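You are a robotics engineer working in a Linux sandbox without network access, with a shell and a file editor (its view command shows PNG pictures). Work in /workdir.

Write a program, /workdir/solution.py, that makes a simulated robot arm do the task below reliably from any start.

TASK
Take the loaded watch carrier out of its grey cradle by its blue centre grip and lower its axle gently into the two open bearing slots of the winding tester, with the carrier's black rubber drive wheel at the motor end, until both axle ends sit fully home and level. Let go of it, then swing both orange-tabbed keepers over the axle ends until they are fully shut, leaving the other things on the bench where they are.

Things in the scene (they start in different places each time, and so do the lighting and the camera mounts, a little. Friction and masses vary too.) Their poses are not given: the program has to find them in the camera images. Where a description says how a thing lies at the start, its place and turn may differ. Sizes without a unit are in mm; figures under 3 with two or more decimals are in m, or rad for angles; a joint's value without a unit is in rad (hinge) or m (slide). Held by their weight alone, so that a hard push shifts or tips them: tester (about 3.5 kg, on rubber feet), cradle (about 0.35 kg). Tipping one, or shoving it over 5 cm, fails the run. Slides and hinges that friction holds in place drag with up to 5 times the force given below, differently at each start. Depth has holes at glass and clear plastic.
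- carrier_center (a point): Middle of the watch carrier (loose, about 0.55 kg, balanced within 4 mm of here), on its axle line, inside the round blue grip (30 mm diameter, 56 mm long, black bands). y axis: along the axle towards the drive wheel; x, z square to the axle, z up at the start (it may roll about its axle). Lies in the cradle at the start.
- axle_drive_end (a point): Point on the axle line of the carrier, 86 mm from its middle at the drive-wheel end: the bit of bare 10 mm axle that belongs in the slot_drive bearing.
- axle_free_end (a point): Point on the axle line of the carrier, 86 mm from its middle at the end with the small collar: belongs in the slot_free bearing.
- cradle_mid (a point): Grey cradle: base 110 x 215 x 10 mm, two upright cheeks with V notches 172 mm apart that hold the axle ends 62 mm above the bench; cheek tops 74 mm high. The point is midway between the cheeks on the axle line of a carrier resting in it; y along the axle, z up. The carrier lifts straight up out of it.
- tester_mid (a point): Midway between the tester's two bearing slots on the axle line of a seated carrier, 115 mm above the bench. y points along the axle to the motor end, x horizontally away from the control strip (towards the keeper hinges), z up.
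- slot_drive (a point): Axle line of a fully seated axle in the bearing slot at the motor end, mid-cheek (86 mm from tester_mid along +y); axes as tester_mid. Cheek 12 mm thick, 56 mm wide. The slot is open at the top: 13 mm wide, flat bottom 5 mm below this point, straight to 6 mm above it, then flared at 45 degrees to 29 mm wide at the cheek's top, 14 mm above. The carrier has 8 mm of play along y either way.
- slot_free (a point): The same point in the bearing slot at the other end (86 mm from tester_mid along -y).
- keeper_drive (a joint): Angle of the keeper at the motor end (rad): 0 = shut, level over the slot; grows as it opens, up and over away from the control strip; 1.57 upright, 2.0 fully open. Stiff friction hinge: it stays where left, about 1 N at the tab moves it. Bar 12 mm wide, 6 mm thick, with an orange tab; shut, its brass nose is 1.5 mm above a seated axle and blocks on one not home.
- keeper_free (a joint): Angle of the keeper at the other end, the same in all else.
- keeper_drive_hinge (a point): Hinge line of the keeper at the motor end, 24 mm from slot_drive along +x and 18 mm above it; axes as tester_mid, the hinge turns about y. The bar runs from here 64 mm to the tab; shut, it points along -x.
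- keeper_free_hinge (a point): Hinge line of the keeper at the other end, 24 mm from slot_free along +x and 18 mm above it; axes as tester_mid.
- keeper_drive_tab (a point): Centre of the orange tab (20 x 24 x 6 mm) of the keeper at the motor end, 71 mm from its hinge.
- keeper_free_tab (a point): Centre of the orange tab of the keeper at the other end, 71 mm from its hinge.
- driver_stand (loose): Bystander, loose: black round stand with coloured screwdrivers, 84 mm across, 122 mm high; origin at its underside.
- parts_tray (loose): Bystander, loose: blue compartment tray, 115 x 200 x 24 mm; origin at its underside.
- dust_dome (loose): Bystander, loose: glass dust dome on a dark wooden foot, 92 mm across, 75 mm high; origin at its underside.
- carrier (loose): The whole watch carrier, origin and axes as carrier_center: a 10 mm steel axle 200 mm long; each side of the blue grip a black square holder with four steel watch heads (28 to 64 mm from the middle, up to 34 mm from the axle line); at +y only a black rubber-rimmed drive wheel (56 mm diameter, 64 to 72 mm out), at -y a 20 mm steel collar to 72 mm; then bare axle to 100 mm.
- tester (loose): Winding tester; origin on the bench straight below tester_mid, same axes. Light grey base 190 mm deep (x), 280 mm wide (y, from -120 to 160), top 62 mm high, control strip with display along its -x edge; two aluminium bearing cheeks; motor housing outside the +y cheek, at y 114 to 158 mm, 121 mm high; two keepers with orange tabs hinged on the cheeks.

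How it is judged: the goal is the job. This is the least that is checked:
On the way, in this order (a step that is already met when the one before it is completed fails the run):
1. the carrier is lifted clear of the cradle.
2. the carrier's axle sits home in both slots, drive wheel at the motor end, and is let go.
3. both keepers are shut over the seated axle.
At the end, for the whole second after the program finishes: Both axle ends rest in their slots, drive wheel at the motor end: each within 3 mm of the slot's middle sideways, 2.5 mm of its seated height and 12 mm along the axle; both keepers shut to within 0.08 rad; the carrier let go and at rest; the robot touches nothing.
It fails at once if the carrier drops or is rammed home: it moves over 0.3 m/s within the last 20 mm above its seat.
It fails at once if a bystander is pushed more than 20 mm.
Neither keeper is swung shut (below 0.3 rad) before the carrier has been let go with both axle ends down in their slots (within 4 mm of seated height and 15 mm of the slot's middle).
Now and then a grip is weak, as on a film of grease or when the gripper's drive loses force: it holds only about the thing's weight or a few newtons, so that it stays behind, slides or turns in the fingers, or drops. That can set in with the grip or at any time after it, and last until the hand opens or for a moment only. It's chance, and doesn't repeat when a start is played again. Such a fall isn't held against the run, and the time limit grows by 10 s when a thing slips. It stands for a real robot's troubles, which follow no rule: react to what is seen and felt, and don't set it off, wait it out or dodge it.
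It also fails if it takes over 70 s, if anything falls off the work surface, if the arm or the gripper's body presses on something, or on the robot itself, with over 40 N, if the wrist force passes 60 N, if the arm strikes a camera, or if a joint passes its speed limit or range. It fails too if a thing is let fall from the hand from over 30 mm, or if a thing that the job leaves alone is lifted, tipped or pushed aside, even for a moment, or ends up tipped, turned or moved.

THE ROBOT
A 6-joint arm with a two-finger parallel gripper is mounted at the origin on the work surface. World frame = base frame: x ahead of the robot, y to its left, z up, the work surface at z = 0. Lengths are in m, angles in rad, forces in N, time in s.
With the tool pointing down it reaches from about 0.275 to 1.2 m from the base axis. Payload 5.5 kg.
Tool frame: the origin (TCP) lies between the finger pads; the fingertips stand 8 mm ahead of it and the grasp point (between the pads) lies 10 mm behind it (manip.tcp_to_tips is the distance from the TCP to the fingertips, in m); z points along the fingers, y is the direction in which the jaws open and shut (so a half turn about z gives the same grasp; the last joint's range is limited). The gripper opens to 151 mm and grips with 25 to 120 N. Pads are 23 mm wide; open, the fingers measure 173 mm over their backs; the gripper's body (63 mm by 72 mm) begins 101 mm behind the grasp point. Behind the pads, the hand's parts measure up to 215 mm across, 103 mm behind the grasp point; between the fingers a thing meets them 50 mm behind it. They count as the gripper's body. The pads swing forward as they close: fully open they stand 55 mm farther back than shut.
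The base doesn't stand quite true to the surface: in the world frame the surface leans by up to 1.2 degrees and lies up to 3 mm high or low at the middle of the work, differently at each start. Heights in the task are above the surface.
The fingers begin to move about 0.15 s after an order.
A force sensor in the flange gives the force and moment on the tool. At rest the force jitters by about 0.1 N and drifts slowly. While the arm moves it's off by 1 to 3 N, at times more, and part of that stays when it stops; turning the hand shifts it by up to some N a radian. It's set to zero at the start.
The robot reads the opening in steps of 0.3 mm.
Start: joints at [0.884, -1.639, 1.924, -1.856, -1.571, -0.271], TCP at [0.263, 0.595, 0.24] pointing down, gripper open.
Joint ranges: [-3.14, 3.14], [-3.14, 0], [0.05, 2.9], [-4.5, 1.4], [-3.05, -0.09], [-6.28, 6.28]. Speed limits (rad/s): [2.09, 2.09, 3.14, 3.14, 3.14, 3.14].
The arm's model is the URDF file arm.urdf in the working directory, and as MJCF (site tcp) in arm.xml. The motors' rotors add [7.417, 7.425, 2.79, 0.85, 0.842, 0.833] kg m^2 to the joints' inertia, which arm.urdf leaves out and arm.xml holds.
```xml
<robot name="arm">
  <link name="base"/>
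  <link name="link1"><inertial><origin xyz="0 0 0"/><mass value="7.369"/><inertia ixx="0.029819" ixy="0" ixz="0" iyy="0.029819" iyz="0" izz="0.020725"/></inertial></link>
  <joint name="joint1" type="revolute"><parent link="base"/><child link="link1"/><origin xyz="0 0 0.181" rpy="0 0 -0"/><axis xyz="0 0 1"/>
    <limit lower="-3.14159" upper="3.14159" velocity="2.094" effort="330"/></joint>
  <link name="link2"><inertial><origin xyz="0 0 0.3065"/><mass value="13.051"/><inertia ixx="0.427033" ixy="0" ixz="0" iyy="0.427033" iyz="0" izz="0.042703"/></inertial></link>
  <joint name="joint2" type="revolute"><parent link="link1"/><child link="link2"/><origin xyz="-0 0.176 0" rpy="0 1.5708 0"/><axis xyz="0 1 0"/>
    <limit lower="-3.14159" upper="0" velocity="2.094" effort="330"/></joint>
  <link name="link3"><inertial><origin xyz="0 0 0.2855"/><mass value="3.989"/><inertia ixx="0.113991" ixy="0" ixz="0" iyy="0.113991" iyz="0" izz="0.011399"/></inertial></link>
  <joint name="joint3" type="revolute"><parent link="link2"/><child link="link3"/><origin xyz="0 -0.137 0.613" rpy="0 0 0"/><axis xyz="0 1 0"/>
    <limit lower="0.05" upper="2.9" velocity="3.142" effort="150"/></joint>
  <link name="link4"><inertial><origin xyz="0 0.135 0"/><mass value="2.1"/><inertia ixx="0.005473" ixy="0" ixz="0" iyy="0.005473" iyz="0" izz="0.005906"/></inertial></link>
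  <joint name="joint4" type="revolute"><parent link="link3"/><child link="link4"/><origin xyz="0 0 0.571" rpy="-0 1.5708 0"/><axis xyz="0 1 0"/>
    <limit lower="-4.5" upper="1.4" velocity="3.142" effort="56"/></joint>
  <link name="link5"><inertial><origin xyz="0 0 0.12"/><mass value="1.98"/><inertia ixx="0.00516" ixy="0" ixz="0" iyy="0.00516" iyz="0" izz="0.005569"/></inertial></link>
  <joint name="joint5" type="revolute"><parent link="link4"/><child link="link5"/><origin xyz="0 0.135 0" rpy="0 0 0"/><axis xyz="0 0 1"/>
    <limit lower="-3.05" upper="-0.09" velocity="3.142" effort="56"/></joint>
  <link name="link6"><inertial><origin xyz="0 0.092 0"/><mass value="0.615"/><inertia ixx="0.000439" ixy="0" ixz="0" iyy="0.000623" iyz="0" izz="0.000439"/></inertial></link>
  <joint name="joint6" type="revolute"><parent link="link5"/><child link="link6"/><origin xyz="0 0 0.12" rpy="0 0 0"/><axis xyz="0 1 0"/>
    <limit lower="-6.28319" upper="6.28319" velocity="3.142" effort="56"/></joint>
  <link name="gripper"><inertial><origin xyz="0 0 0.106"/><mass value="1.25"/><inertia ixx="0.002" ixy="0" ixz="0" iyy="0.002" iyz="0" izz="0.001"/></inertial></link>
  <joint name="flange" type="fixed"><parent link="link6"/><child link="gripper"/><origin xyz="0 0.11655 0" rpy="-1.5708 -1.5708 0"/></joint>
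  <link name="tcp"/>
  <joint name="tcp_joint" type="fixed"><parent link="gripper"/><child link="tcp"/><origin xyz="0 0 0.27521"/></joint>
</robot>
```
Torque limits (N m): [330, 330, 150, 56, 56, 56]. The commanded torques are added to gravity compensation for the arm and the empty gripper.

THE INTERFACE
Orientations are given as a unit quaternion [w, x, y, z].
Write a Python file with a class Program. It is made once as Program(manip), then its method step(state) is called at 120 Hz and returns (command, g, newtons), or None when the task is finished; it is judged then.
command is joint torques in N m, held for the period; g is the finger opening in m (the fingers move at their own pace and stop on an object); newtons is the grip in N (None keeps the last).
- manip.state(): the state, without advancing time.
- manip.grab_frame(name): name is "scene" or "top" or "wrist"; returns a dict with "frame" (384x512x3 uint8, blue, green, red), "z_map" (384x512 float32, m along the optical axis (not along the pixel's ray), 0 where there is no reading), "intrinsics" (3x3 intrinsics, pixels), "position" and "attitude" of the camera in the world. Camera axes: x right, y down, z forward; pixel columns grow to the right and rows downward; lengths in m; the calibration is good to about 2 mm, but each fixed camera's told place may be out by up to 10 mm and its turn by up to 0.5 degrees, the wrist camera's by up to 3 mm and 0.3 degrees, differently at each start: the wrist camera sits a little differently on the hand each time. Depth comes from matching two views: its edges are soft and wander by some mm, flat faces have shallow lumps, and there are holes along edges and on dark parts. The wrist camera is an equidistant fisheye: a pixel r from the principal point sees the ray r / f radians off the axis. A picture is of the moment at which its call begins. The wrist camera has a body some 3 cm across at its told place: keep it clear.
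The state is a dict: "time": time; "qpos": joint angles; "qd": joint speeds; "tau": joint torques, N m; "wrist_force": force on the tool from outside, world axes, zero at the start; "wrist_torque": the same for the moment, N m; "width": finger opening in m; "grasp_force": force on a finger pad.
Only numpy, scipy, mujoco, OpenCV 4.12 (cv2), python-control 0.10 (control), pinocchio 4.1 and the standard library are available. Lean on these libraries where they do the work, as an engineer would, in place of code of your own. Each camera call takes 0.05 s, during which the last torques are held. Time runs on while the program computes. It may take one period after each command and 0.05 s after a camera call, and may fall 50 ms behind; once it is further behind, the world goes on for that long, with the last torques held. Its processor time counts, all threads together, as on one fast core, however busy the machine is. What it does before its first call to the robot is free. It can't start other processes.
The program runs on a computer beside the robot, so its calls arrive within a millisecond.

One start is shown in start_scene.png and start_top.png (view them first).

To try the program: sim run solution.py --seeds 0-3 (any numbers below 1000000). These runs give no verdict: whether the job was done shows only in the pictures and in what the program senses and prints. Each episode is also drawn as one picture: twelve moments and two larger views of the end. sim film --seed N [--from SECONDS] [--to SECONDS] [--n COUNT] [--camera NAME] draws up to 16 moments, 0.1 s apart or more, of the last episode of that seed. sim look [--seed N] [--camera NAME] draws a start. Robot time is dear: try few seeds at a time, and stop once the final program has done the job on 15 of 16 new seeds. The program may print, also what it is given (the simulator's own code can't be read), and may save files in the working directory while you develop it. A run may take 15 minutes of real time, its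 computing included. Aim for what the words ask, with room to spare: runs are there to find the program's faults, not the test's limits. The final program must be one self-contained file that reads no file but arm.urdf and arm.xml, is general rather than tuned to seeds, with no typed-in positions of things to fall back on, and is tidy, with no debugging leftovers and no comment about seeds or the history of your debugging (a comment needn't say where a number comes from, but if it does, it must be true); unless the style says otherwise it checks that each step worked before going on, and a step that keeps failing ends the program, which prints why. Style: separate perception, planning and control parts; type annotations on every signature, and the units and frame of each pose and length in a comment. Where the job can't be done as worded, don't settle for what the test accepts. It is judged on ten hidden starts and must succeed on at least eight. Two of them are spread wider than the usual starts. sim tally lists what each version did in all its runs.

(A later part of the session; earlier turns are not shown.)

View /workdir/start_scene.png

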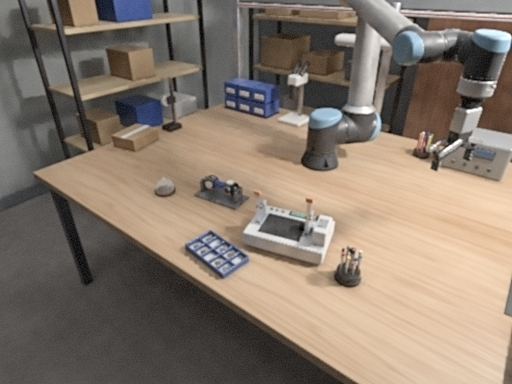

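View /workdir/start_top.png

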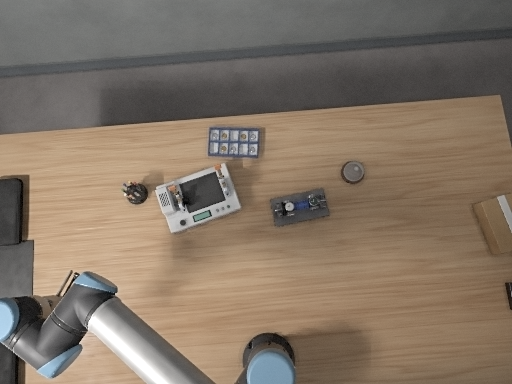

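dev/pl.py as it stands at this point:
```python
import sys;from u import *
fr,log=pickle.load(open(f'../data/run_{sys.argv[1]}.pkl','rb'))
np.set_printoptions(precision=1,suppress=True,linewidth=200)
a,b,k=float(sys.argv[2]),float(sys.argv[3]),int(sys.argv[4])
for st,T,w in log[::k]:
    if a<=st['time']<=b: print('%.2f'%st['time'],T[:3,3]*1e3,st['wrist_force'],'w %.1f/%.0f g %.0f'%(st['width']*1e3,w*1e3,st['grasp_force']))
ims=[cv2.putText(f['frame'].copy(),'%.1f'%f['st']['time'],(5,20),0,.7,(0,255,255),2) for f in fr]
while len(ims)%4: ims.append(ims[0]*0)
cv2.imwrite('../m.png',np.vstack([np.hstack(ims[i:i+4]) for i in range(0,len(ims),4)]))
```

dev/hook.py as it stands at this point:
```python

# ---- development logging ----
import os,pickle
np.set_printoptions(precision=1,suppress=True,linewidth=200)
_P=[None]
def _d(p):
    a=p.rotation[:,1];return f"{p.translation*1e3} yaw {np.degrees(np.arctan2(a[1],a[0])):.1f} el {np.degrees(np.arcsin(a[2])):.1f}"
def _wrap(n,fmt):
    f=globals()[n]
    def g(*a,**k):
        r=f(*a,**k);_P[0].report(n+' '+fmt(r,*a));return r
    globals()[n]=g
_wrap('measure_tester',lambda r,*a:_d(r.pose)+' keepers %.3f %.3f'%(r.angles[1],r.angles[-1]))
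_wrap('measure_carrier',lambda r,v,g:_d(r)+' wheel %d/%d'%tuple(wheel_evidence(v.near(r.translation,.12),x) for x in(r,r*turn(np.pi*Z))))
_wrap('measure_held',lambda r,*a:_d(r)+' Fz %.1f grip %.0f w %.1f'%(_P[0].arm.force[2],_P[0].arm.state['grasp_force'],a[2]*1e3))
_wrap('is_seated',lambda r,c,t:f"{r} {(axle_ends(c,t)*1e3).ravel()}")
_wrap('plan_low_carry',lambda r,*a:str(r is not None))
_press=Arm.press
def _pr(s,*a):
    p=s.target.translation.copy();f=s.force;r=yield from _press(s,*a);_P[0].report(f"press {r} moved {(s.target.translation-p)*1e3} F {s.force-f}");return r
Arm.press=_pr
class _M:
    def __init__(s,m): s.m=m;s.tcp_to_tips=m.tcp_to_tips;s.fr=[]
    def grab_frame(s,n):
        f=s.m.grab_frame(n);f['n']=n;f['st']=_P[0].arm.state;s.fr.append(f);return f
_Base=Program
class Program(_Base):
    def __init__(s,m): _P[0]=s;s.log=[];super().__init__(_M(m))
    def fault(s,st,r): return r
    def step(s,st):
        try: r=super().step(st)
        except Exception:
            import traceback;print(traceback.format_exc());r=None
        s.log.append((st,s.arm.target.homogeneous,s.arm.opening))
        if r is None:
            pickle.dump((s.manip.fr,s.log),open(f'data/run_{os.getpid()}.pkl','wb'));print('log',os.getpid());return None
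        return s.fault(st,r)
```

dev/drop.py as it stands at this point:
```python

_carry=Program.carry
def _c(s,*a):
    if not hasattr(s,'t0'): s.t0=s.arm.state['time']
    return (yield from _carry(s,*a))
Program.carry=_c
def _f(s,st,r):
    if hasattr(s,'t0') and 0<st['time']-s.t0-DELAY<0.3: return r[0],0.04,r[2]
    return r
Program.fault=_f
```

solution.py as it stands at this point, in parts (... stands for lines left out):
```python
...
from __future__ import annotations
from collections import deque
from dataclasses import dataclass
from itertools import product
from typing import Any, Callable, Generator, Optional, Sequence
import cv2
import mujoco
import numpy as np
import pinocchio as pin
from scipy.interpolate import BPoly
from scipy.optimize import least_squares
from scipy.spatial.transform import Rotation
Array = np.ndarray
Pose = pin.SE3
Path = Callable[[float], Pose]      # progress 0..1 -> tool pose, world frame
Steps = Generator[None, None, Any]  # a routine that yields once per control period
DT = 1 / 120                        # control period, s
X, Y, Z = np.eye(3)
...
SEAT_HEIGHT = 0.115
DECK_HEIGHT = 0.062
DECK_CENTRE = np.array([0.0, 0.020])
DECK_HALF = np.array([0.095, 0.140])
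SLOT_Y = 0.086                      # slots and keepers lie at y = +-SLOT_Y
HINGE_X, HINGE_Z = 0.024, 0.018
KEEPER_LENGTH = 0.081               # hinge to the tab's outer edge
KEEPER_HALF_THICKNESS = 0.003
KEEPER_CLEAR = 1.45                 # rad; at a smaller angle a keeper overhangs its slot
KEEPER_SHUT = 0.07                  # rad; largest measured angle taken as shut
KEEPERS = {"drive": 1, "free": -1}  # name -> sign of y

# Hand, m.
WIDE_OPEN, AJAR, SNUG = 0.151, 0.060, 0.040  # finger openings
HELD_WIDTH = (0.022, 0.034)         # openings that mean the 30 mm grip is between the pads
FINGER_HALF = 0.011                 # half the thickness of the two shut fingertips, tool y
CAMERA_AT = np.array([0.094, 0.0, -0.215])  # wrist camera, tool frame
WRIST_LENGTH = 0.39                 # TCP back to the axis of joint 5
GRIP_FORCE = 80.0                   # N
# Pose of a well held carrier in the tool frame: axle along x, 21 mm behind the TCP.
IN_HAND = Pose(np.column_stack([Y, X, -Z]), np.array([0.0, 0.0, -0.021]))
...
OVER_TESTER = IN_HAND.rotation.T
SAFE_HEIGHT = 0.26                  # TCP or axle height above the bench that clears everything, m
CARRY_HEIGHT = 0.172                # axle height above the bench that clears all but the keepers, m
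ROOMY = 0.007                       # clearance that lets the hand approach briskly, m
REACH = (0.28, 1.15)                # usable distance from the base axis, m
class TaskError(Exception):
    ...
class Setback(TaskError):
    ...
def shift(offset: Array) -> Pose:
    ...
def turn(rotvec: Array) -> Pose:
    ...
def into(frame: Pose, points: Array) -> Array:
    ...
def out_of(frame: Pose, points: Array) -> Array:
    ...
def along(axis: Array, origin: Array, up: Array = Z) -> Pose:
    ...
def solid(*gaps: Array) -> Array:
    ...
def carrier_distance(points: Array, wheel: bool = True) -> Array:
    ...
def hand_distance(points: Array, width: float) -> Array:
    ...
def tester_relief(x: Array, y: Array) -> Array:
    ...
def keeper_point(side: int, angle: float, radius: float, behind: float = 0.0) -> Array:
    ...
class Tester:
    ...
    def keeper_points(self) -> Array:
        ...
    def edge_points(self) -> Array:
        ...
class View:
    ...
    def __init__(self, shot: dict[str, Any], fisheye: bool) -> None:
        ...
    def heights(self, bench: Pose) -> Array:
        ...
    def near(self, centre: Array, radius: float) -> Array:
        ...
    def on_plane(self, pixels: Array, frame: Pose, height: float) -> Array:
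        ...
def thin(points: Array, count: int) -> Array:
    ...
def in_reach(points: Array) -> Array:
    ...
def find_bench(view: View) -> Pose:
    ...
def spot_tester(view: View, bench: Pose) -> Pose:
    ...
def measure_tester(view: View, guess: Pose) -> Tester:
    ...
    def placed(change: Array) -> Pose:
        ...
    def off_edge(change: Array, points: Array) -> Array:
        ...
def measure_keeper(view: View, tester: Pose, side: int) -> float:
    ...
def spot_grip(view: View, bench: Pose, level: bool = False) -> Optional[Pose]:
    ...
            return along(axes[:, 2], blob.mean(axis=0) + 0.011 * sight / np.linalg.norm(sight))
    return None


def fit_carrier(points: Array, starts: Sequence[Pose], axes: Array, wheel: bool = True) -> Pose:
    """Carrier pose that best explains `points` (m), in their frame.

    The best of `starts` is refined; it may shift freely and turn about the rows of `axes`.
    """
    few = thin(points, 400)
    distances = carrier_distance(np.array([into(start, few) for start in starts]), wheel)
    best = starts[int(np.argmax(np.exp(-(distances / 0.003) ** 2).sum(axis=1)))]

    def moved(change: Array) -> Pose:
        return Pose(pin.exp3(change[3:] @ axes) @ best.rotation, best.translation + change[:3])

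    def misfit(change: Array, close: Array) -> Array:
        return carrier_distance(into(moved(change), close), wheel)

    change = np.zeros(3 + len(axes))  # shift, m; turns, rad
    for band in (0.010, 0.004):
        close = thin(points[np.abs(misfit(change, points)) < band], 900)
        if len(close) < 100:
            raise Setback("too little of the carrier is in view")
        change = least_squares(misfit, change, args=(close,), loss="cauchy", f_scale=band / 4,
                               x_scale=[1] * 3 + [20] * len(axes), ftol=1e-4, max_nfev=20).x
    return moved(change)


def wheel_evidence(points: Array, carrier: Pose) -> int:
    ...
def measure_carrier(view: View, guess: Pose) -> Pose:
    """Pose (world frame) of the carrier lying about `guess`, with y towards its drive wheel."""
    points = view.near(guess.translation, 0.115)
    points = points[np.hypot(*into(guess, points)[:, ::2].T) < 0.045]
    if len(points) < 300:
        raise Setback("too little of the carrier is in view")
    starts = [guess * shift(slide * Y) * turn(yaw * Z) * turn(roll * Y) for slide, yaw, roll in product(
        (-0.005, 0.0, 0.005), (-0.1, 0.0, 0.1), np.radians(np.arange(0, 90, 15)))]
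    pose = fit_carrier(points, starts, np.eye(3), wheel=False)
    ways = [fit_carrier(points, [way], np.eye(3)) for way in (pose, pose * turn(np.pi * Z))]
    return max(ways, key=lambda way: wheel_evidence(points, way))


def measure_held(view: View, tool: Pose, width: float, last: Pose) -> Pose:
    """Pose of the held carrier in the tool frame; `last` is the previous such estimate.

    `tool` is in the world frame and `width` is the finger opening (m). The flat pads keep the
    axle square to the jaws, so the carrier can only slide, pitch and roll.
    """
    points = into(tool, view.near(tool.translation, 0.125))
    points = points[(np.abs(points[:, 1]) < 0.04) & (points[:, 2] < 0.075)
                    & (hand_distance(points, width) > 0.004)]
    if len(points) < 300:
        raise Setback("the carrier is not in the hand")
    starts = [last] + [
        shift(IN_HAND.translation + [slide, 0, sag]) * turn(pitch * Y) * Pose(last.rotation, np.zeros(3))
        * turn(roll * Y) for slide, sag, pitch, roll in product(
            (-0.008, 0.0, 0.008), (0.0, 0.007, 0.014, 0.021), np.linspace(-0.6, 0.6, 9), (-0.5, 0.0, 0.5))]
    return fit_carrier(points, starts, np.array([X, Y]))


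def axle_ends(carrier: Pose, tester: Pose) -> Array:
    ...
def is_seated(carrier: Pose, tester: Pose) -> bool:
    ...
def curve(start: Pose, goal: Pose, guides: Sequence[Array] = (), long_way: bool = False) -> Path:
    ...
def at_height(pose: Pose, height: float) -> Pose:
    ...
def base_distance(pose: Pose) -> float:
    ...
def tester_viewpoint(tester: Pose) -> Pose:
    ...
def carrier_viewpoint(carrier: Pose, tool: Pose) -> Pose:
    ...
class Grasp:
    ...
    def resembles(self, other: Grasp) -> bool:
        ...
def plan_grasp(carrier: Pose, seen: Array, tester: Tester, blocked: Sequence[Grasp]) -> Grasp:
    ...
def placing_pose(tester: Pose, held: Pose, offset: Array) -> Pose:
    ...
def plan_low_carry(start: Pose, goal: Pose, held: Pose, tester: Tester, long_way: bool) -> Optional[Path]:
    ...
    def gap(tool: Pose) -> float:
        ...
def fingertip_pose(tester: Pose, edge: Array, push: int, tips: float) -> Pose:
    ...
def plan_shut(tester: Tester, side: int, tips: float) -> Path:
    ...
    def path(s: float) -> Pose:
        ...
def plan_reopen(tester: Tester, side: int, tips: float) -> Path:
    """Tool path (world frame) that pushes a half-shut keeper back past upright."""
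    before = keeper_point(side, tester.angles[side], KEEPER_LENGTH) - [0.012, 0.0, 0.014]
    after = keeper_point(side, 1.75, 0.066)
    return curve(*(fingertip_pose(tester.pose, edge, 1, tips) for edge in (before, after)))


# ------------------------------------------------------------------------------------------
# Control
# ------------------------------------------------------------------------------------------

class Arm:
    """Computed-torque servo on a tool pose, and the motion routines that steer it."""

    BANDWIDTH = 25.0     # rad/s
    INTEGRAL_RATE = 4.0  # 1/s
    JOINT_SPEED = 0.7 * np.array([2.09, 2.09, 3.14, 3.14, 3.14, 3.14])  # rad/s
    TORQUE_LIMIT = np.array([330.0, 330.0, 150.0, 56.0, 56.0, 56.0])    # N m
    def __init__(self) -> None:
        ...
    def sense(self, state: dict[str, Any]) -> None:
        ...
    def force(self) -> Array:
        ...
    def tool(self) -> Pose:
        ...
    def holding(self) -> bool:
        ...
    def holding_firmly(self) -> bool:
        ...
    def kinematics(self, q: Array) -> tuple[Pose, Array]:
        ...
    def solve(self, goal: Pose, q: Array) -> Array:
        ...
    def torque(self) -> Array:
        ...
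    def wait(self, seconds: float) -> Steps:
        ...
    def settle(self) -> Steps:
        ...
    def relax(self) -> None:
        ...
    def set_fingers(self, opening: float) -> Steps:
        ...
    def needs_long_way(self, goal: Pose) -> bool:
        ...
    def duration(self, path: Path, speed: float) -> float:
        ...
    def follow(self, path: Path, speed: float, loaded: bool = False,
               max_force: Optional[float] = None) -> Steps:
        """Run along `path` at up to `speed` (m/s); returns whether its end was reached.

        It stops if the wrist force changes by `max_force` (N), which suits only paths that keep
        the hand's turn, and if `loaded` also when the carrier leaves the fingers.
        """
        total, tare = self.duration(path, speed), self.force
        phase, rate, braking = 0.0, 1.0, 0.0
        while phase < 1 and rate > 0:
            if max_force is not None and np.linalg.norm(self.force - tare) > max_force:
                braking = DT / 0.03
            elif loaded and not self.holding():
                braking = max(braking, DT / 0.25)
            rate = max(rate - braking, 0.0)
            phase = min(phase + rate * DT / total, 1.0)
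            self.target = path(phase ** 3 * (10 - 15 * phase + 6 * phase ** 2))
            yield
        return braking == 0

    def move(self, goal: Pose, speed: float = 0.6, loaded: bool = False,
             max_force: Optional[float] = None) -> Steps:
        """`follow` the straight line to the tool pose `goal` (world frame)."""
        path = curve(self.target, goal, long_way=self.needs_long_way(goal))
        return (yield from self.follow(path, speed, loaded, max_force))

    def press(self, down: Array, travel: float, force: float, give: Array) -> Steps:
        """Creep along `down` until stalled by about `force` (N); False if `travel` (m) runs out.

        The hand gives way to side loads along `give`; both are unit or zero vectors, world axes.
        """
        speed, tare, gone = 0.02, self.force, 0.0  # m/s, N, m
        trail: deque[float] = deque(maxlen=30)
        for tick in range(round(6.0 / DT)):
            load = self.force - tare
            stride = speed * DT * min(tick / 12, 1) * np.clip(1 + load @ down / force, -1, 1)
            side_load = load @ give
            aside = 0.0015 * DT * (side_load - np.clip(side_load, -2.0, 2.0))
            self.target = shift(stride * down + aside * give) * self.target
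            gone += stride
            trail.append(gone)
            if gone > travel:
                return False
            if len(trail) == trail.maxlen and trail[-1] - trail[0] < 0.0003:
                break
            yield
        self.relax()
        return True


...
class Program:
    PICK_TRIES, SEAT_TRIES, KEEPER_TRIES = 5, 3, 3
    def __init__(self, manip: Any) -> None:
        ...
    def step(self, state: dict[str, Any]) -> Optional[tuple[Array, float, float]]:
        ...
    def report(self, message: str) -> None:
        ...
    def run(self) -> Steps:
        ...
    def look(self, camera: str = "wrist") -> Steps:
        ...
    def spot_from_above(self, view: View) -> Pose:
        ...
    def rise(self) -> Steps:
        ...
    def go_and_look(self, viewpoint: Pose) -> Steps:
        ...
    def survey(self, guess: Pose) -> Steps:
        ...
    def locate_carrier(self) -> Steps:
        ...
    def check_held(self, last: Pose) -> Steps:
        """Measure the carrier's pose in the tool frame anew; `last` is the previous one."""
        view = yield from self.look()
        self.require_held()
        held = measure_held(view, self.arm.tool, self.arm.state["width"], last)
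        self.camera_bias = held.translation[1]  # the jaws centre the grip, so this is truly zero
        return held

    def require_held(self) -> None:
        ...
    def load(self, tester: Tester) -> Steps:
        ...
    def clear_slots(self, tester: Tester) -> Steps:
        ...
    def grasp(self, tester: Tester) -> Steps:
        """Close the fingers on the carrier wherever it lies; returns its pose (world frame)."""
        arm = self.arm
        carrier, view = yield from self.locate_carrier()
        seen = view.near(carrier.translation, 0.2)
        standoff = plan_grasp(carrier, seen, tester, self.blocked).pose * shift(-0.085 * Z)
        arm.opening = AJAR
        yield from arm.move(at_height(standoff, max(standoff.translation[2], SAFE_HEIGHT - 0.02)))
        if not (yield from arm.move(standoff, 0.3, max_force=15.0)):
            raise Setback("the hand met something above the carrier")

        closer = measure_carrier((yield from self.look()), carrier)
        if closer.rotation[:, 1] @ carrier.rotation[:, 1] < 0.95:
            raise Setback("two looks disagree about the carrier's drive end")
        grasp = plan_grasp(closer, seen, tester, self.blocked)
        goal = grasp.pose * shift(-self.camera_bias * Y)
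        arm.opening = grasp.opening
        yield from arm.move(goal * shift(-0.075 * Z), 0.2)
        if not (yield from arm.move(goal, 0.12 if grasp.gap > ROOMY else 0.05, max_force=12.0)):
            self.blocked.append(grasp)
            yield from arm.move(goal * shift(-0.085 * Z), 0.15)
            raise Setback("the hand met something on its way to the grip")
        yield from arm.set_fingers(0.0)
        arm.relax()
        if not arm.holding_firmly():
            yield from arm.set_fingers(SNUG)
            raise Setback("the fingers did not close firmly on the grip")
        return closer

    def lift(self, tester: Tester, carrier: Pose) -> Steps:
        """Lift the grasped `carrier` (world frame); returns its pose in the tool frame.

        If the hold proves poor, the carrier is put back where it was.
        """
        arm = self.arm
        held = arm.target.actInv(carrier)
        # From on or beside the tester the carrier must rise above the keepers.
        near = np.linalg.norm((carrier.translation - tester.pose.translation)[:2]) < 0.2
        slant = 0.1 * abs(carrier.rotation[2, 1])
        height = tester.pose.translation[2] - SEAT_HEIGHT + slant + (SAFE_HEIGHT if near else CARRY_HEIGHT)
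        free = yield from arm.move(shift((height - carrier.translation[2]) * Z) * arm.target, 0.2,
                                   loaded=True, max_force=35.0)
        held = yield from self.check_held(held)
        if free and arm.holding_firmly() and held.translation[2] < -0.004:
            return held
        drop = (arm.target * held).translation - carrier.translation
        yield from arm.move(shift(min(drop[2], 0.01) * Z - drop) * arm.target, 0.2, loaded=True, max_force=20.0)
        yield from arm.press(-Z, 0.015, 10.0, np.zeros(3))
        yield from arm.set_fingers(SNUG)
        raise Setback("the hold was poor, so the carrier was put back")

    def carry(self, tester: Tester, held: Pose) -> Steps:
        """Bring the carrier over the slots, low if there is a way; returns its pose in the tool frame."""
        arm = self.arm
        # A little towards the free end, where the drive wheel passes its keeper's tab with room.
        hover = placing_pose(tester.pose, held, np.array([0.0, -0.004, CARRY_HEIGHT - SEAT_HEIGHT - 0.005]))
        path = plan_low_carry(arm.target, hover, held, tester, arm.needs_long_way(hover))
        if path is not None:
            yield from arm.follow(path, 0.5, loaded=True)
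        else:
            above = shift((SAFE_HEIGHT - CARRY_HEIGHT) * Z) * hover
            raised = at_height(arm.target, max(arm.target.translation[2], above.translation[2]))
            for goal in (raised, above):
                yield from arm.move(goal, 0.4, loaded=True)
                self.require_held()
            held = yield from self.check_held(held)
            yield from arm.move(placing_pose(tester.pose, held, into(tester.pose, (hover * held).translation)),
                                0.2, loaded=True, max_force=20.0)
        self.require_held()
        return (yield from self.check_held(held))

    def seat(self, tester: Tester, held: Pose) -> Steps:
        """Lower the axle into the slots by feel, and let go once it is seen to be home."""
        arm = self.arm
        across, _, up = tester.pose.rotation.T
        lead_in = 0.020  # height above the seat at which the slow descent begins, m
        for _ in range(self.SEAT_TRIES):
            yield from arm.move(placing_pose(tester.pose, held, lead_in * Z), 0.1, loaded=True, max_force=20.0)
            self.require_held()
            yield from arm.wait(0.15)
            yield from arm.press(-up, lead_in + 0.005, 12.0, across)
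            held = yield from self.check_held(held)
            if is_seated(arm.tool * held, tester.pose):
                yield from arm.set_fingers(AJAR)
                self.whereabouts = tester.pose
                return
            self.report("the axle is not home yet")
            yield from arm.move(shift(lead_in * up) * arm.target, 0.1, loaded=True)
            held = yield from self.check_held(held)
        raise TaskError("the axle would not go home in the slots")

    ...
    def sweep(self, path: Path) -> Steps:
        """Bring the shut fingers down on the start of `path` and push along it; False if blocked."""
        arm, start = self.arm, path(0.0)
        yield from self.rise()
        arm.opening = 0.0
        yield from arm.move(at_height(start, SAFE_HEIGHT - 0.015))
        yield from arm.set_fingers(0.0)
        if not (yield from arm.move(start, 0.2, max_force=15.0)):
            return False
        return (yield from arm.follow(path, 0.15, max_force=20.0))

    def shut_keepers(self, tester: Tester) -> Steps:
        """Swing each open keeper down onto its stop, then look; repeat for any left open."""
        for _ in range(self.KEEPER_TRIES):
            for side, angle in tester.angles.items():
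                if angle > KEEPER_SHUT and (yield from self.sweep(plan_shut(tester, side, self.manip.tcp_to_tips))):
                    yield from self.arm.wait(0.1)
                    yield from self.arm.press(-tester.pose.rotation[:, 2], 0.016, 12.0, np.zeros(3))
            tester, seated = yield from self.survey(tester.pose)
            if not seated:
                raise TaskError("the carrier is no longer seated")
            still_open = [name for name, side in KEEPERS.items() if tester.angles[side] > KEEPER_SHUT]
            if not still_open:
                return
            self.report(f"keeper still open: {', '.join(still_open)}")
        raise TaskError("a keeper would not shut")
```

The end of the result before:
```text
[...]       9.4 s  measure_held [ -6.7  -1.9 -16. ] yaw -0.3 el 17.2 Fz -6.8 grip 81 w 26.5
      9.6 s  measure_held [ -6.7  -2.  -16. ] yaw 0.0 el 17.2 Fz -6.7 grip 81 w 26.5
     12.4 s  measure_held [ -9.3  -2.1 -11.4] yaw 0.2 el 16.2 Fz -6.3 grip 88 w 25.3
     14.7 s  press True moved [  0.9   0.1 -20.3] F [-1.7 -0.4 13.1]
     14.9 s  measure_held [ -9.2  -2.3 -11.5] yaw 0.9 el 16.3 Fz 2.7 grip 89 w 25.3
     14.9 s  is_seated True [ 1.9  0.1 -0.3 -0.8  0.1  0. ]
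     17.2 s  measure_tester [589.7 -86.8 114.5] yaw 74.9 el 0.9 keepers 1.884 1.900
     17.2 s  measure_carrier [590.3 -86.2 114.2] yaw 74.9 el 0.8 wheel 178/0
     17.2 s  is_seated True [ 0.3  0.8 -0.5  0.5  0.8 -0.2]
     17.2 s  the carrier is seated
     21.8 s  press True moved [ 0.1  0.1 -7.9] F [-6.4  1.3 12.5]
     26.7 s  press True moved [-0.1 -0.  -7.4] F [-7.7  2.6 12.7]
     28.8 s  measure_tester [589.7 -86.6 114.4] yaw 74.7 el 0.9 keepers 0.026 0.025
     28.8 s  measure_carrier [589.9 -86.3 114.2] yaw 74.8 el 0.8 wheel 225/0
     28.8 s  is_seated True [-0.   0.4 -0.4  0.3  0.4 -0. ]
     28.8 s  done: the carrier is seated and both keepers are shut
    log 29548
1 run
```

```bash
cd /workdir/dev; python pl.py 27122 12.9 14.4 4
```

```text
12.90 [578.2 199.7 149.4] [-1.2 -0.2 -4.5] w 27.1/0 g 81
12.93 [578.2 199.7 149.4] [-1.4 -0.3 -4.6] w 27.1/0 g 81
13.02 [578.2 199.7 149.3] [-0.9 -0.5 -4.9] w 27.1/0 g 81
13.05 [578.2 199.8 149.1] [-1.1 -0.1 -4.3] w 27.1/0 g 81
13.08 [578.2 199.8 148.7] [-1.4 -0.6 -3.7] w 27.1/0 g 81
13.12 [578.2 199.9 148. ] [-1.  -0.6 -4.1] w 27.1/0 g 81
13.15 [578.2 200.1 147. ] [-0.7 -0.7 -3. ] w 27.7/0 g 60
13.18 [578.2 200.3 145.6] [-1.2 -0.2  1.1] w 32.2/0 g 0
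13.22 [578.2 200.5 144. ] [-0.9 -0.2  0.8] w 37.2/0 g 0
13.25 [578.3 200.7 142.4] [-0.9 -0.8  0.8] w 39.6/0 g 0
13.28 [578.3 200.9 141. ] [-0.9 -0.2  0.7] w 39.9/0 g 0
13.32 [578.3 201.1 139.8] [-1.2 -0.6  0.1] w 39.9/0 g 0
13.35 [578.3 201.2 138.8] [-1.1 -0.3 -0.3] w 39.9/0 g 0
13.38 [578.3 201.3 138.1] [-1.2 -0.4 -0.4] w 39.9/0 g 0
13.42 [578.3 201.4 137.8] [-0.8 -0.5 -0.1] w 36.1/0 g 0
13.45 [578.3 201.4 137.7] [-0.7 -0.5 -0.1] w 31.0/0 g 0
13.48 [578.3 201.4 137.7] [-0.8 -0.6  0.2] w 25.6/0 g 0
13.52 [578.3 201.4 137.7] [-0.9 -0.   0.2] w 20.3/0 g 0
13.55 [578.3 201.4 137.7] [-3.4 -0.9  9.7] w 15.5/0 g 18
13.58 [578.3 201.4 137.7] [-6.7 -2.  22.9] w 11.0/0 g 41
13.62 [578.3 201.4 137.7] [-9.9 -3.5 43.5] w 6.3/0 g 50
13.65 [578.2 201.4 137.8] [-11.5  -0.1  38.2] w 1.8/0 g 20
13.68 [578.4 201.4 137.5] [-5.1 -1.5 38.2] w 0.3/0 g 18
13.72 [578.6 201.4 137.3] [ 0.6 -2.7 35.6] w 0.0/0 g 18
13.75 [578.9 201.3 137.1] [-0.7 -2.6 44.7] w 0.0/0 g 23
13.78 [579.1 201.3 137.1] [-1.2 -2.3 44.1] w 0.0/0 g 22
13.82 [579.4 201.3 137.2] [-1.  -2.4 44.9] w 0.0/0 g 22
13.85 [579.6 201.3 137.4] [-1.3 -2.2 47.9] w 0.0/0 g 24
13.88 [583.6 201.1 141. ] [-1.4 -2.1 31.1] w 0.0/0 g 15
13.92 [583.6 201.1 141. ] [-1.7 -1.3 28.5] w 0.0/0 g 14
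13.95 [583.6 201.1 141. ] [-2.2 -1.5 29.7] w 0.0/0 g 15
13.98 [583.6 201.1 141. ] [-1.9 -1.7 30.1] w 0.0/0 g 14
14.02 [583.6 201.1 141. ] [-1.8 -1.7 30.1] w 0.0/0 g 15
14.05 [583.6 201.1 141. ] [-1.4 -1.6 30. ] w 0.0/0 g 15
14.13 [583.6 201.1 141. ] [-1.5 -2.  30.5] w 0.0/40 g 15
14.17 [583.6 201.1 141. ] [-1.7 -1.5 30.6] w 0.0/40 g 15
14.20 [583.6 201.1 141. ] [-1.2 -2.2 30.8] w 0.0/40 g 15
14.23 [583.6 201.1 141. ] [-1.6 -1.9 30.5] w 0.0/40 g 15
14.27 [583.6 201.1 141. ] [-1.4 -1.6 31.2] w 0.0/40 g 15
14.30 [583.6 201.1 141. ] [-0.2 -1.9 30.3] w 3.9/40 g 15
14.33 [583.6 201.1 141. ] [-0.1 -2.2 30.6] w 8.9/40 g 15
14.37 [583.6 201.1 141. ] [-1.5 -1.2 27. ] w 14.3/40 g 13
14.40 [583.6 201.1 141. ] [ 0.6  0.  15.2] w 19.7/40 g 7
```

```bash
cd /workdir; python - <<'E'
s=open('solution.py').read()
def rep(a,b):
    global s
    assert s.count(a)==1,a
    s=s.replace(a,b)
rep('''        yield from arm.set_fingers(0.0)
        arm.relax()''','''        yield from arm.set_fingers(SQUEEZE)
        arm.relax()''')
rep("HELD_WIDTH = (","SQUEEZE = 0.016                     # opening ordered to grip; empty fingers stop there\nHELD_WIDTH = (")
rep('''            if max_force is not None and np.linalg.norm(self.force - tare) > max_force:
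                braking = DT / 0.03
            elif loaded and not self.holding():
                braking = max(braking, DT / 0.25)
''','''            if max_force is not None and np.linalg.norm(self.force - tare) > max_force:
                braking = DT / 0.03
            elif loaded and not self.holding():
                braking = max(braking, DT * self.DECELERATION / speed)
''')
rep('''    JOINT_SPEED =''','''    DECELERATION = 2.0   # m/s^2
    JOINT_SPEED =''')
rep('''force: float, give: Array) -> Steps:
        """Creep along `down` until stalled by about `force` (N); False if `travel` (m) runs out.

        The hand gives way to side loads along `give`; both are unit or zero vectors, world axes.
''','''force: float, give: Optional[Array] = None,
              loaded: bool = False) -> Steps:
        """Creep along `down` until stalled by about `force` (N), for at most `travel` (m).

        The hand gives way to side loads along `give`; both are unit vectors, world axes. If
        `loaded`, it also stops when the carrier leaves the fingers.
''')
rep('''            side_load = load @ give
            aside = 0.0015 * DT * (side_load - np.clip(side_load, -2.0, 2.0))
            self.target = shift(stride * down + aside * give) * self.target
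''','''            self.target = shift(stride * down) * self.target
            if give is not None:
                side_load = np.clip(load @ give, -8.0, 8.0)  # N
                aside = 0.0015 * DT * (side_load - np.clip(side_load, -2.0, 2.0))
                self.target = shift(aside * give) * self.target
''')
rep('''            if gone > travel:
                return False
            if len(trail) == trail.maxlen and trail[-1] - trail[0] < 0.0003:
                break
            yield
        self.relax()
        return True
''','''            stalled = len(trail) == trail.maxlen and trail[-1] - trail[0] < 0.0003
            if stalled or gone > travel or (loaded and not self.holding()):
                break
            yield
        self.relax()
''')
rep("arm.press(-Z, 0.015, 10.0, np.zeros(3))","arm.press(-Z, 0.015, 10.0, loaded=True)")
rep("12.0, across)","12.0, across, loaded=True)")
rep("0.016, 12.0, np.zeros(3))","0.018, 12.0)")
rep('''            self.require_held()
            yield from arm.wait(0.15)
''','''            yield from arm.wait(0.15)
            self.require_held()
''')
# roll about the carrier's own axle
rep("it may shift freely and turn about the rows of `axes`.","it may shift, roll, and tilt about the rows of `axes`.")
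rep('''        return Pose(pin.exp3(change[3:] @ axes) @ best.rotation, best.translation + change[:3])
''','''        rotation = pin.exp3(change[4:] @ axes) @ best.rotation @ pin.exp3(change[3] * Y)
        return Pose(rotation, best.translation + change[:3])
''')
rep("np.zeros(3 + len(axes))  # shift, m; turns, rad","np.zeros(4 + len(axes))  # shift, m; roll and tilts, rad")
rep("x_scale=[1] * 3 + [20] * len(axes)","x_scale=[1, 1, 1, 40] + [20] * len(axes)")
rep('''    pose = fit_carrier(points, starts, np.eye(3), wheel=False)
    ways = [fit_carrier(points, [way], np.eye(3))''','''    crosswise = guess.rotation.T[::2]
    pose = fit_carrier(points, starts, crosswise, wheel=False)
    ways = [fit_carrier(points, [way], crosswise)''')
rep("np.array([X, Y]))","np.array([Y]))")
open('solution.py','w').write(s)
h=open('dev/hook.py').read().replace("def _pr(s,*a)","def _pr(s,*a,**k)").replace("_press(s,*a)","_press(s,*a,**k)");open('dev/hook.py','w').write(h)
E
(cat solution.py dev/hook.py; sed 's/Program.carry/Program.seat/' dev/drop.py; echo DELAY=0.0) > dev/x2.py
# poor hold after the lift -> put back
(cat solution.py dev/hook.py; cat <<'E'
_hf=Arm.holding_firmly;_n=[0]
def _h(s):
    _n[0]+=1;return _hf(s) and _n[0]!=2
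Arm.holding_firmly=_h
_seat=Program.seat
def _s(s,T,h):
    return (yield from _seat(s,T,shift([0,.005,0])*h))
Program.seat=_s
E
) > dev/x3.py
F="grep -v -e drawn -e plan_low"
sim run dev/x2.py --seeds 17|$F; sim run dev/x3.py --seeds 20|$F
```

```text
seed 17: ran (28.69 s, 0.24 s of it while the program computed)
  peaks (forces smoothed over 0.04 s; joint_speed as a share of its limit): {'wrist_N': 14.67, 'joint_speed': 0.52}
  printed:
      2.4 s  measure_tester [577.8 204.4 118.3] yaw 85.2 el 0.9 keepers 2.019 1.953
      4.0 s  measure_carrier [ 620.7 -176.7   59.5] yaw 94.2 el 1.0 wheel 136/0
      5.7 s  measure_carrier [ 619.8 -177.6   60.2] yaw 94.1 el 0.9 wheel 424/0
      9.2 s  measure_held [  0.3  -0.9 -20.8] yaw 0.0 el 0.1 Fz -4.9 grip 81 w 27.1
     12.9 s  measure_held [  0.2  -0.7 -20.9] yaw 0.0 el 0.2 Fz -4.4 grip 81 w 27.1
     13.4 s  setback: the carrier slipped out of the fingers
     15.6 s  measure_tester [578.  204.5 118.2] yaw 85.5 el 0.9 keepers 2.019 1.959
     15.6 s  measure_carrier [577.7 201.1 118.8] yaw 85.6 el 0.9 wheel 205/0
     15.6 s  is_seated True [-0.1 -3.3  0.7  0.1 -3.3  0.6]
     15.6 s  the carrier is seated
     20.2 s  press None moved [-0.1  0.2 -6.4] F [-7.3 -1.  12.5]
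     25.1 s  press None moved [-0.1  0.  -6.5] F [-6.8  0.7 12.9]
     27.2 s  measure_tester [578.  204.2 118.2] yaw 85.6 el 0.9 keepers 0.032 0.032
     27.2 s  measure_carrier [577.9 200.7 118.9] yaw 85.9 el 0.9 wheel 239/0
     27.2 s  is_seated True [-0.3 -3.5  0.7  0.7 -3.5  0.7]
     27.2 s  done: the carrier is seated and both keepers are shut
    log 30756
1 run
seed 20: ran (40.56 s, 0.25 s of it while the program computed)
  peaks (forces smoothed over 0.04 s; joint_speed as a share of its limit): {'wrist_N': 15.26, 'joint_speed': 0.7}
  printed:
      3.7 s  measure_tester [ 521.  -275.5  121. ] yaw 91.0 el -1.0 keepers 1.669 1.633
      5.1 s  measure_carrier [475.6 126.8  61.4] yaw 109.3 el -1.0 wheel 91/0
      6.8 s  measure_carrier [475.8 126.6  61.6] yaw 109.5 el -1.1 wheel 418/0
     10.3 s  measure_held [  0.4  -0.5 -20.1] yaw 0.0 el 0.1 Fz -5.3 grip 81 w 26.8
     12.2 s  press None moved [  0.5  -0.1 -10.3] F [-3.9 -0.4 13.4]
     12.4 s  setback: the hold was poor, so the carrier was put back
     14.6 s  measure_carrier [476.  125.8  61.6] yaw 109.8 el -0.9 wheel 123/0
     16.2 s  measure_carrier [476.2 125.8  61.6] yaw 109.7 el -1.2 wheel 391/0
     19.7 s  measure_held [  0.7  -0.7 -20.1] yaw -0.0 el 0.1 Fz -5.8 grip 81 w 26.8
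     22.8 s  measure_held [  0.5  -0.6 -20.2] yaw -0.0 el 0.1 Fz -5.2 grip 81 w 26.8
     25.4 s  press None moved [  4.1  -0.5 -20.8] F [-1.7  2.6 11.9]
     25.6 s  measure_held [  0.6  -0.5 -20.1] yaw -0.0 el 0.1 Fz 4.8 grip 82 w 26.8
     25.6 s  is_seated True [-1.1 -0.1 -0.9 -1.1 -0.1 -0.8]
     27.9 s  measure_tester [ 521. -275.  121.] yaw 90.8 el -0.9 keepers 1.669 1.644
     27.9 s  measure_carrier [ 519.3 -276.4  120.5] yaw 90.9 el -0.9 wheel 200/0
     27.9 s  is_seated True [-1.9 -1.4 -0.5 -1.6 -1.4 -0.5]
     27.9 s  the carrier is seated
     32.3 s  press None moved [-0.1 -0.4 -9.4] F [-7.9  2.3 12.7]
     37.0 s  press None moved [ -0.1  -0.5 -10. ] F [-6.9  2.3 12.2]
     39.1 s  measure_tester [ 520.9 -274.9  121.1] yaw 90.9 el -0.9 keepers 0.022 0.016
     39.1 s  measure_carrier [ 519.4 -276.4  120.5] yaw 90.9 el -1.0 wheel 212/0
     39.1 s  is_seated True [-1.5 -1.5 -0.7 -1.7 -1.5 -0.4]
     39.1 s  done: the carrier is seated and both keepers are shut
    log 31638
1 run
```

```bash
cd /workdir; awk 'length>110{print FILENAME": "FNR": "length}' solution.py; sed -n '/^class Program/,$p' solution.py; sed -n 28,75p solution.py
```

```text
solution.py: 941: 112
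solution.py: 961: 111
solution.py: 972: 111
solution.py: 1003: 116
class Program:
    PICK_TRIES, SEAT_TRIES, KEEPER_TRIES = 5, 3, 3

    def __init__(self, manip: Any) -> None:
        self.manip = manip
        self.arm = Arm()
        self.home = Pose.Identity()         # tool pose at the start, world frame
        self.whereabouts = Pose.Identity()  # carrier pose as last known, world frame
        self.blocked: list[Grasp] = []      # grasps on the way to which the hand met something
        self.camera_bias = 0.0              # wrist camera's error along the tool's y, m
        self.routine = self.run()

    def step(self, state: dict[str, Any]) -> Optional[tuple[Array, float, float]]:
        self.arm.sense(state)
        try:
            next(self.routine)
        except StopIteration:
            return None
        except TaskError as error:
            self.report(f"giving up: {error}")
            return None
        return self.arm.torque(), self.arm.opening, GRIP_FORCE

    def report(self, message: str) -> None:
        print(f"{self.arm.state['time']:5.1f} s  {message}")

    def run(self) -> Steps:
        self.home = self.arm.target
        view = yield from self.look("top")
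        bench = find_bench(view)
        self.whereabouts = self.spot_from_above(view)
        tester, _ = yield from self.survey(spot_tester(view, bench))
        tester = yield from self.load(tester)
        yield from self.shut_keepers(tester)
        self.report("done: the carrier is seated and both keepers are shut")

    # -- looking ---------------------------------------------------------------------------

    def look(self, camera: str = "wrist") -> Steps:
        """Take a picture at rest; returns its View."""
        yield from self.arm.settle()
        return View(self.manip.grab_frame(camera), fisheye=camera == "wrist")

    def spot_from_above(self, view: View) -> Pose:
        """Rough carrier pose (world frame) from the top camera's `view`."""
        guess = spot_grip(view, find_bench(view), level=True)
        if guess is None:
            raise TaskError("the top camera shows no carrier")
        return guess

    def rise(self) -> Steps:
        """Go straight up until the hand can travel freely."""
        if self.arm.target.translation[2] < SAFE_HEIGHT - 0.02:
            yield from self.arm.move(at_height(self.arm.target, SAFE_HEIGHT), 0.4)

    def go_and_look(self, viewpoint: Pose) -> Steps:
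        """Look from the tool pose `viewpoint` (world frame) with the fingers out of the way."""
        yield from self.rise()
        self.arm.opening = WIDE_OPEN
        yield from self.arm.move(viewpoint)
        yield from self.arm.set_fingers(WIDE_OPEN)
        return (yield from self.look())

    def survey(self, guess: Pose) -> Steps:
        """Measure the tester near `guess` (world frame); returns it and whether it is loaded."""
        view = yield from self.go_and_look(tester_viewpoint(guess))
        tester = measure_tester(view, guess)
        grip = spot_grip(view, tester.pose * shift(-SEAT_HEIGHT * Z))
        if grip is None:
            return tester, False
        self.whereabouts = grip
        if np.linalg.norm(grip.translation - tester.pose.translation) > 0.03:
            return tester, False
        return tester, is_seated(measure_carrier(view, grip), tester.pose)

    def locate_carrier(self) -> Steps:
        """Find the carrier from above; returns its pose (world frame) and the View of it."""
        for _ in range(3):
            view = yield from self.go_and_look(carrier_viewpoint(self.whereabouts, self.arm.target))
            grip = spot_grip(view, find_bench(view))
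            if grip is None:
                yield from self.arm.move(self.home)
                self.whereabouts = self.spot_from_above((yield from self.look("top")))
                continue
            self.whereabouts = grip
            better = carrier_viewpoint(grip, self.arm.target) * shift(CAMERA_AT)
            if np.linalg.norm(better.translation - view.eye) < 0.08:
                return measure_carrier(view, grip), view
        raise TaskError("the wrist camera cannot find the carrier")

    def check_held(self, last: Pose) -> Steps:
        """Measure the carrier's pose in the tool frame anew; `last` is the previous one."""
        view = yield from self.look()
        self.require_held()
        held = measure_held(view, self.arm.tool, self.arm.state["width"], last)
        self.camera_bias = held.translation[1]  # the jaws centre the grip, so this is truly zero
        return held

    def require_held(self) -> None:
        if not self.arm.holding():
            self.whereabouts = self.arm.target * IN_HAND
            raise Setback("the carrier slipped out of the fingers")

    # -- loading the tester ----------------------------------------------------------------

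    def load(self, tester: Tester) -> Steps:
        """Get the carrier seated and let go; returns the tester as last measured."""
        for _ in range(self.PICK_TRIES):
            tester = yield from self.clear_slots(tester)
            try:
                carrier = yield from self.grasp(tester)
                held = yield from self.lift(tester, carrier)
                held = yield from self.carry(tester, held)
                yield from self.seat(tester, held)
            except Setback as setback:
                self.report(f"setback: {setback}")
                if self.arm.holding():
                    raise TaskError("the carrier is in the hand and cannot be let go safely") from setback
                yield from self.arm.set_fingers(SNUG)
                if np.linalg.norm((self.whereabouts.translation - tester.pose.translation)[:2]) > 0.25:
                    continue
            tester, seated = yield from self.survey(tester.pose)
            if seated:
                self.report("the carrier is seated")
                return tester
        raise TaskError("the carrier would not stay in the hand or in the slots")

    def clear_slots(self, tester: Tester) -> Steps:
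        """Push back any keeper that overhangs its slot; returns the tester as last measured."""
        for tries_left in reversed(range(self.KEEPER_TRIES)):
            blocking = [side for side, angle in tester.angles.items() if angle < KEEPER_CLEAR]
            if not blocking:
                break
            if not tries_left or min(tester.angles.values()) < 0.5:
                raise TaskError("a keeper blocks its slot and cannot be pushed back")
            for side in blocking:
                yield from self.sweep(plan_reopen(tester, side, self.manip.tcp_to_tips))
            tester, _ = yield from self.survey(tester.pose)
        return tester

    def grasp(self, tester: Tester) -> Steps:
        """Close the fingers on the carrier wherever it lies; returns its pose (world frame)."""
        arm = self.arm
        carrier, view = yield from self.locate_carrier()
        seen = view.near(carrier.translation, 0.2)
        standoff = plan_grasp(carrier, seen, tester, self.blocked).pose * shift(-0.085 * Z)
        arm.opening = AJAR
        yield from arm.move(at_height(standoff, max(standoff.translation[2], SAFE_HEIGHT - 0.02)))
        if not (yield from arm.move(standoff, 0.3, max_force=15.0)):
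            raise Setback("the hand met something above the carrier")

        closer = measure_carrier((yield from self.look()), carrier)
        if closer.rotation[:, 1] @ carrier.rotation[:, 1] < 0.95:
            raise Setback("two looks disagree about the carrier's drive end")
        grasp = plan_grasp(closer, seen, tester, self.blocked)
        goal = grasp.pose * shift(-self.camera_bias * Y)
        arm.opening = grasp.opening
        yield from arm.move(goal * shift(-0.075 * Z), 0.2)
        if not (yield from arm.move(goal, 0.12 if grasp.gap > ROOMY else 0.05, max_force=12.0)):
            self.blocked.append(grasp)
            yield from arm.move(goal * shift(-0.085 * Z), 0.15)
            raise Setback("the hand met something on its way to the grip")
        yield from arm.set_fingers(SQUEEZE)
        arm.relax()
        if not arm.holding_firmly():
            yield from arm.set_fingers(SNUG)
            raise Setback("the fingers did not close firmly on the grip")
        return closer

    def lift(self, tester: Tester, carrier: Pose) -> Steps:
        """Lift the grasped `carrier` (world frame); returns its pose in the tool frame.

        If the hold proves poor, the carrier is put back where it was.
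        """
        arm = self.arm
        held = arm.target.actInv(carrier)
        # From on or beside the tester the carrier must rise above the keepers.
        near = np.linalg.norm((carrier.translation - tester.pose.translation)[:2]) < 0.2
        slant = 0.1 * abs(carrier.rotation[2, 1])
        height = tester.pose.translation[2] - SEAT_HEIGHT + slant + (SAFE_HEIGHT if near else CARRY_HEIGHT)
        free = yield from arm.move(shift((height - carrier.translation[2]) * Z) * arm.target, 0.2,
                                   loaded=True, max_force=35.0)
        held = yield from self.check_held(held)
        if free and arm.holding_firmly() and held.translation[2] < -0.004:
            return held
        drop = (arm.target * held).translation - carrier.translation
        yield from arm.move(shift(min(drop[2], 0.01) * Z - drop) * arm.target, 0.2, loaded=True, max_force=20.0)
        yield from arm.press(-Z, 0.015, 10.0, loaded=True)
        yield from arm.set_fingers(SNUG)
        raise Setback("the hold was poor, so the carrier was put back")

    def carry(self, tester: Tester, held: Pose) -> Steps:
        """Bring the carrier over the slots, low if there is a way; returns its pose in the tool frame."""
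        arm = self.arm
        # A little towards the free end, where the drive wheel passes its keeper's tab with room.
        hover = placing_pose(tester.pose, held, np.array([0.0, -0.004, CARRY_HEIGHT - SEAT_HEIGHT - 0.005]))
        path = plan_low_carry(arm.target, hover, held, tester, arm.needs_long_way(hover))
        if path is not None:
            yield from arm.follow(path, 0.5, loaded=True)
        else:
            above = shift((SAFE_HEIGHT - CARRY_HEIGHT) * Z) * hover
            raised = at_height(arm.target, max(arm.target.translation[2], above.translation[2]))
            for goal in (raised, above):
                yield from arm.move(goal, 0.4, loaded=True)
                self.require_held()
            held = yield from self.check_held(held)
            yield from arm.move(placing_pose(tester.pose, held, into(tester.pose, (hover * held).translation)),
                                0.2, loaded=True, max_force=20.0)
        self.require_held()
        return (yield from self.check_held(held))

    def seat(self, tester: Tester, held: Pose) -> Steps:
        """Lower the axle into the slots by feel, and let go once it is seen to be home."""
        arm = self.arm
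        across, _, up = tester.pose.rotation.T
        lead_in = 0.020  # height above the seat at which the slow descent begins, m
        for _ in range(self.SEAT_TRIES):
            yield from arm.move(placing_pose(tester.pose, held, lead_in * Z), 0.1, loaded=True, max_force=20.0)
            yield from arm.wait(0.15)
            self.require_held()
            yield from arm.press(-up, lead_in + 0.005, 12.0, across, loaded=True)
            held = yield from self.check_held(held)
            if is_seated(arm.tool * held, tester.pose):
                yield from arm.set_fingers(AJAR)
                self.whereabouts = tester.pose
                return
            self.report("the axle is not home yet")
            yield from arm.move(shift(lead_in * up) * arm.target, 0.1, loaded=True)
            held = yield from self.check_held(held)
        raise TaskError("the axle would not go home in the slots")

    # -- shutting the keepers --------------------------------------------------------------

    def sweep(self, path: Path) -> Steps:
        """Bring the shut fingers down on the start of `path` and push along it; False if blocked."""
        arm, start = self.arm, path(0.0)
        yield from self.rise()
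        arm.opening = 0.0
        yield from arm.move(at_height(start, SAFE_HEIGHT - 0.015))
        yield from arm.set_fingers(0.0)
        if not (yield from arm.move(start, 0.2, max_force=15.0)):
            return False
        return (yield from arm.follow(path, 0.15, max_force=20.0))

    def shut_keepers(self, tester: Tester) -> Steps:
        """Swing each open keeper down onto its stop, then look; repeat for any left open."""
        for _ in range(self.KEEPER_TRIES):
            for side, angle in tester.angles.items():
                if angle > KEEPER_SHUT and (yield from self.sweep(plan_shut(tester, side, self.manip.tcp_to_tips))):
                    yield from self.arm.wait(0.1)
                    yield from self.arm.press(-tester.pose.rotation[:, 2], 0.018, 12.0)
            tester, seated = yield from self.survey(tester.pose)
            if not seated:
                raise TaskError("the carrier is no longer seated")
            still_open = [name for name, side in KEEPERS.items() if tester.angles[side] > KEEPER_SHUT]
            if not still_open:
                return
            self.report(f"keeper still open: {', '.join(still_open)}")
        raise TaskError("a keeper would not shut")
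from scipy.optimize import least_squares
from scipy.spatial.transform import Rotation

Array = np.ndarray
Pose = pin.SE3
Path = Callable[[float], Pose]      # progress 0..1 -> tool pose, world frame
Steps = Generator[None, None, Any]  # a routine that yields once per control period

DT = 1 / 120                        # control period, s
X, Y, Z = np.eye(3)

# Tester, m. Heights are above the bench, everything else is in the tester frame.
SEAT_HEIGHT = 0.115
DECK_HEIGHT = 0.062
DECK_CENTRE = np.array([0.0, 0.020])
DECK_HALF = np.array([0.095, 0.140])
SLOT_Y = 0.086                      # slots and keepers lie at y = +-SLOT_Y
HINGE_X, HINGE_Z = 0.024, 0.018
KEEPER_LENGTH = 0.081               # hinge to the tab's outer edge
KEEPER_HALF_THICKNESS = 0.003
KEEPER_CLEAR = 1.45                 # rad; at a smaller angle a keeper overhangs its slot
KEEPER_SHUT = 0.07                  # rad; largest measured angle taken as shut
KEEPERS = {"drive": 1, "free": -1}  # name -> sign of y

# Hand, m.
WIDE_OPEN, AJAR, SNUG = 0.151, 0.060, 0.040  # finger openings
SQUEEZE = 0.016                     # opening ordered to grip; empty fingers stop there
HELD_WIDTH = (0.022, 0.034)         # openings that mean the 30 mm grip is between the pads
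FINGER_HALF = 0.011                 # half the thickness of the two shut fingertips, tool y
CAMERA_AT = np.array([0.094, 0.0, -0.215])  # wrist camera, tool frame
WRIST_LENGTH = 0.39                 # TCP back to the axis of joint 5
GRIP_FORCE = 80.0                   # N
# Pose of a well held carrier in the tool frame: axle along x, 21 mm behind the TCP.
IN_HAND = Pose(np.column_stack([Y, X, -Z]), np.array([0.0, 0.0, -0.021]))
# Turn of the tool in the tester frame for all work there: pointing down, camera at the motor end.
OVER_TESTER = IN_HAND.rotation.T

SAFE_HEIGHT = 0.26                  # TCP or axle height above the bench that clears everything, m
CARRY_HEIGHT = 0.172                # axle height above the bench that clears all but the keepers, m
ROOMY = 0.007                       # clearance that lets the hand approach briskly, m
REACH = (0.28, 1.15)                # usable distance from the base axis, m


class TaskError(Exception):
    """A step failed in a way that ends the program."""


class Setback(TaskError):
```

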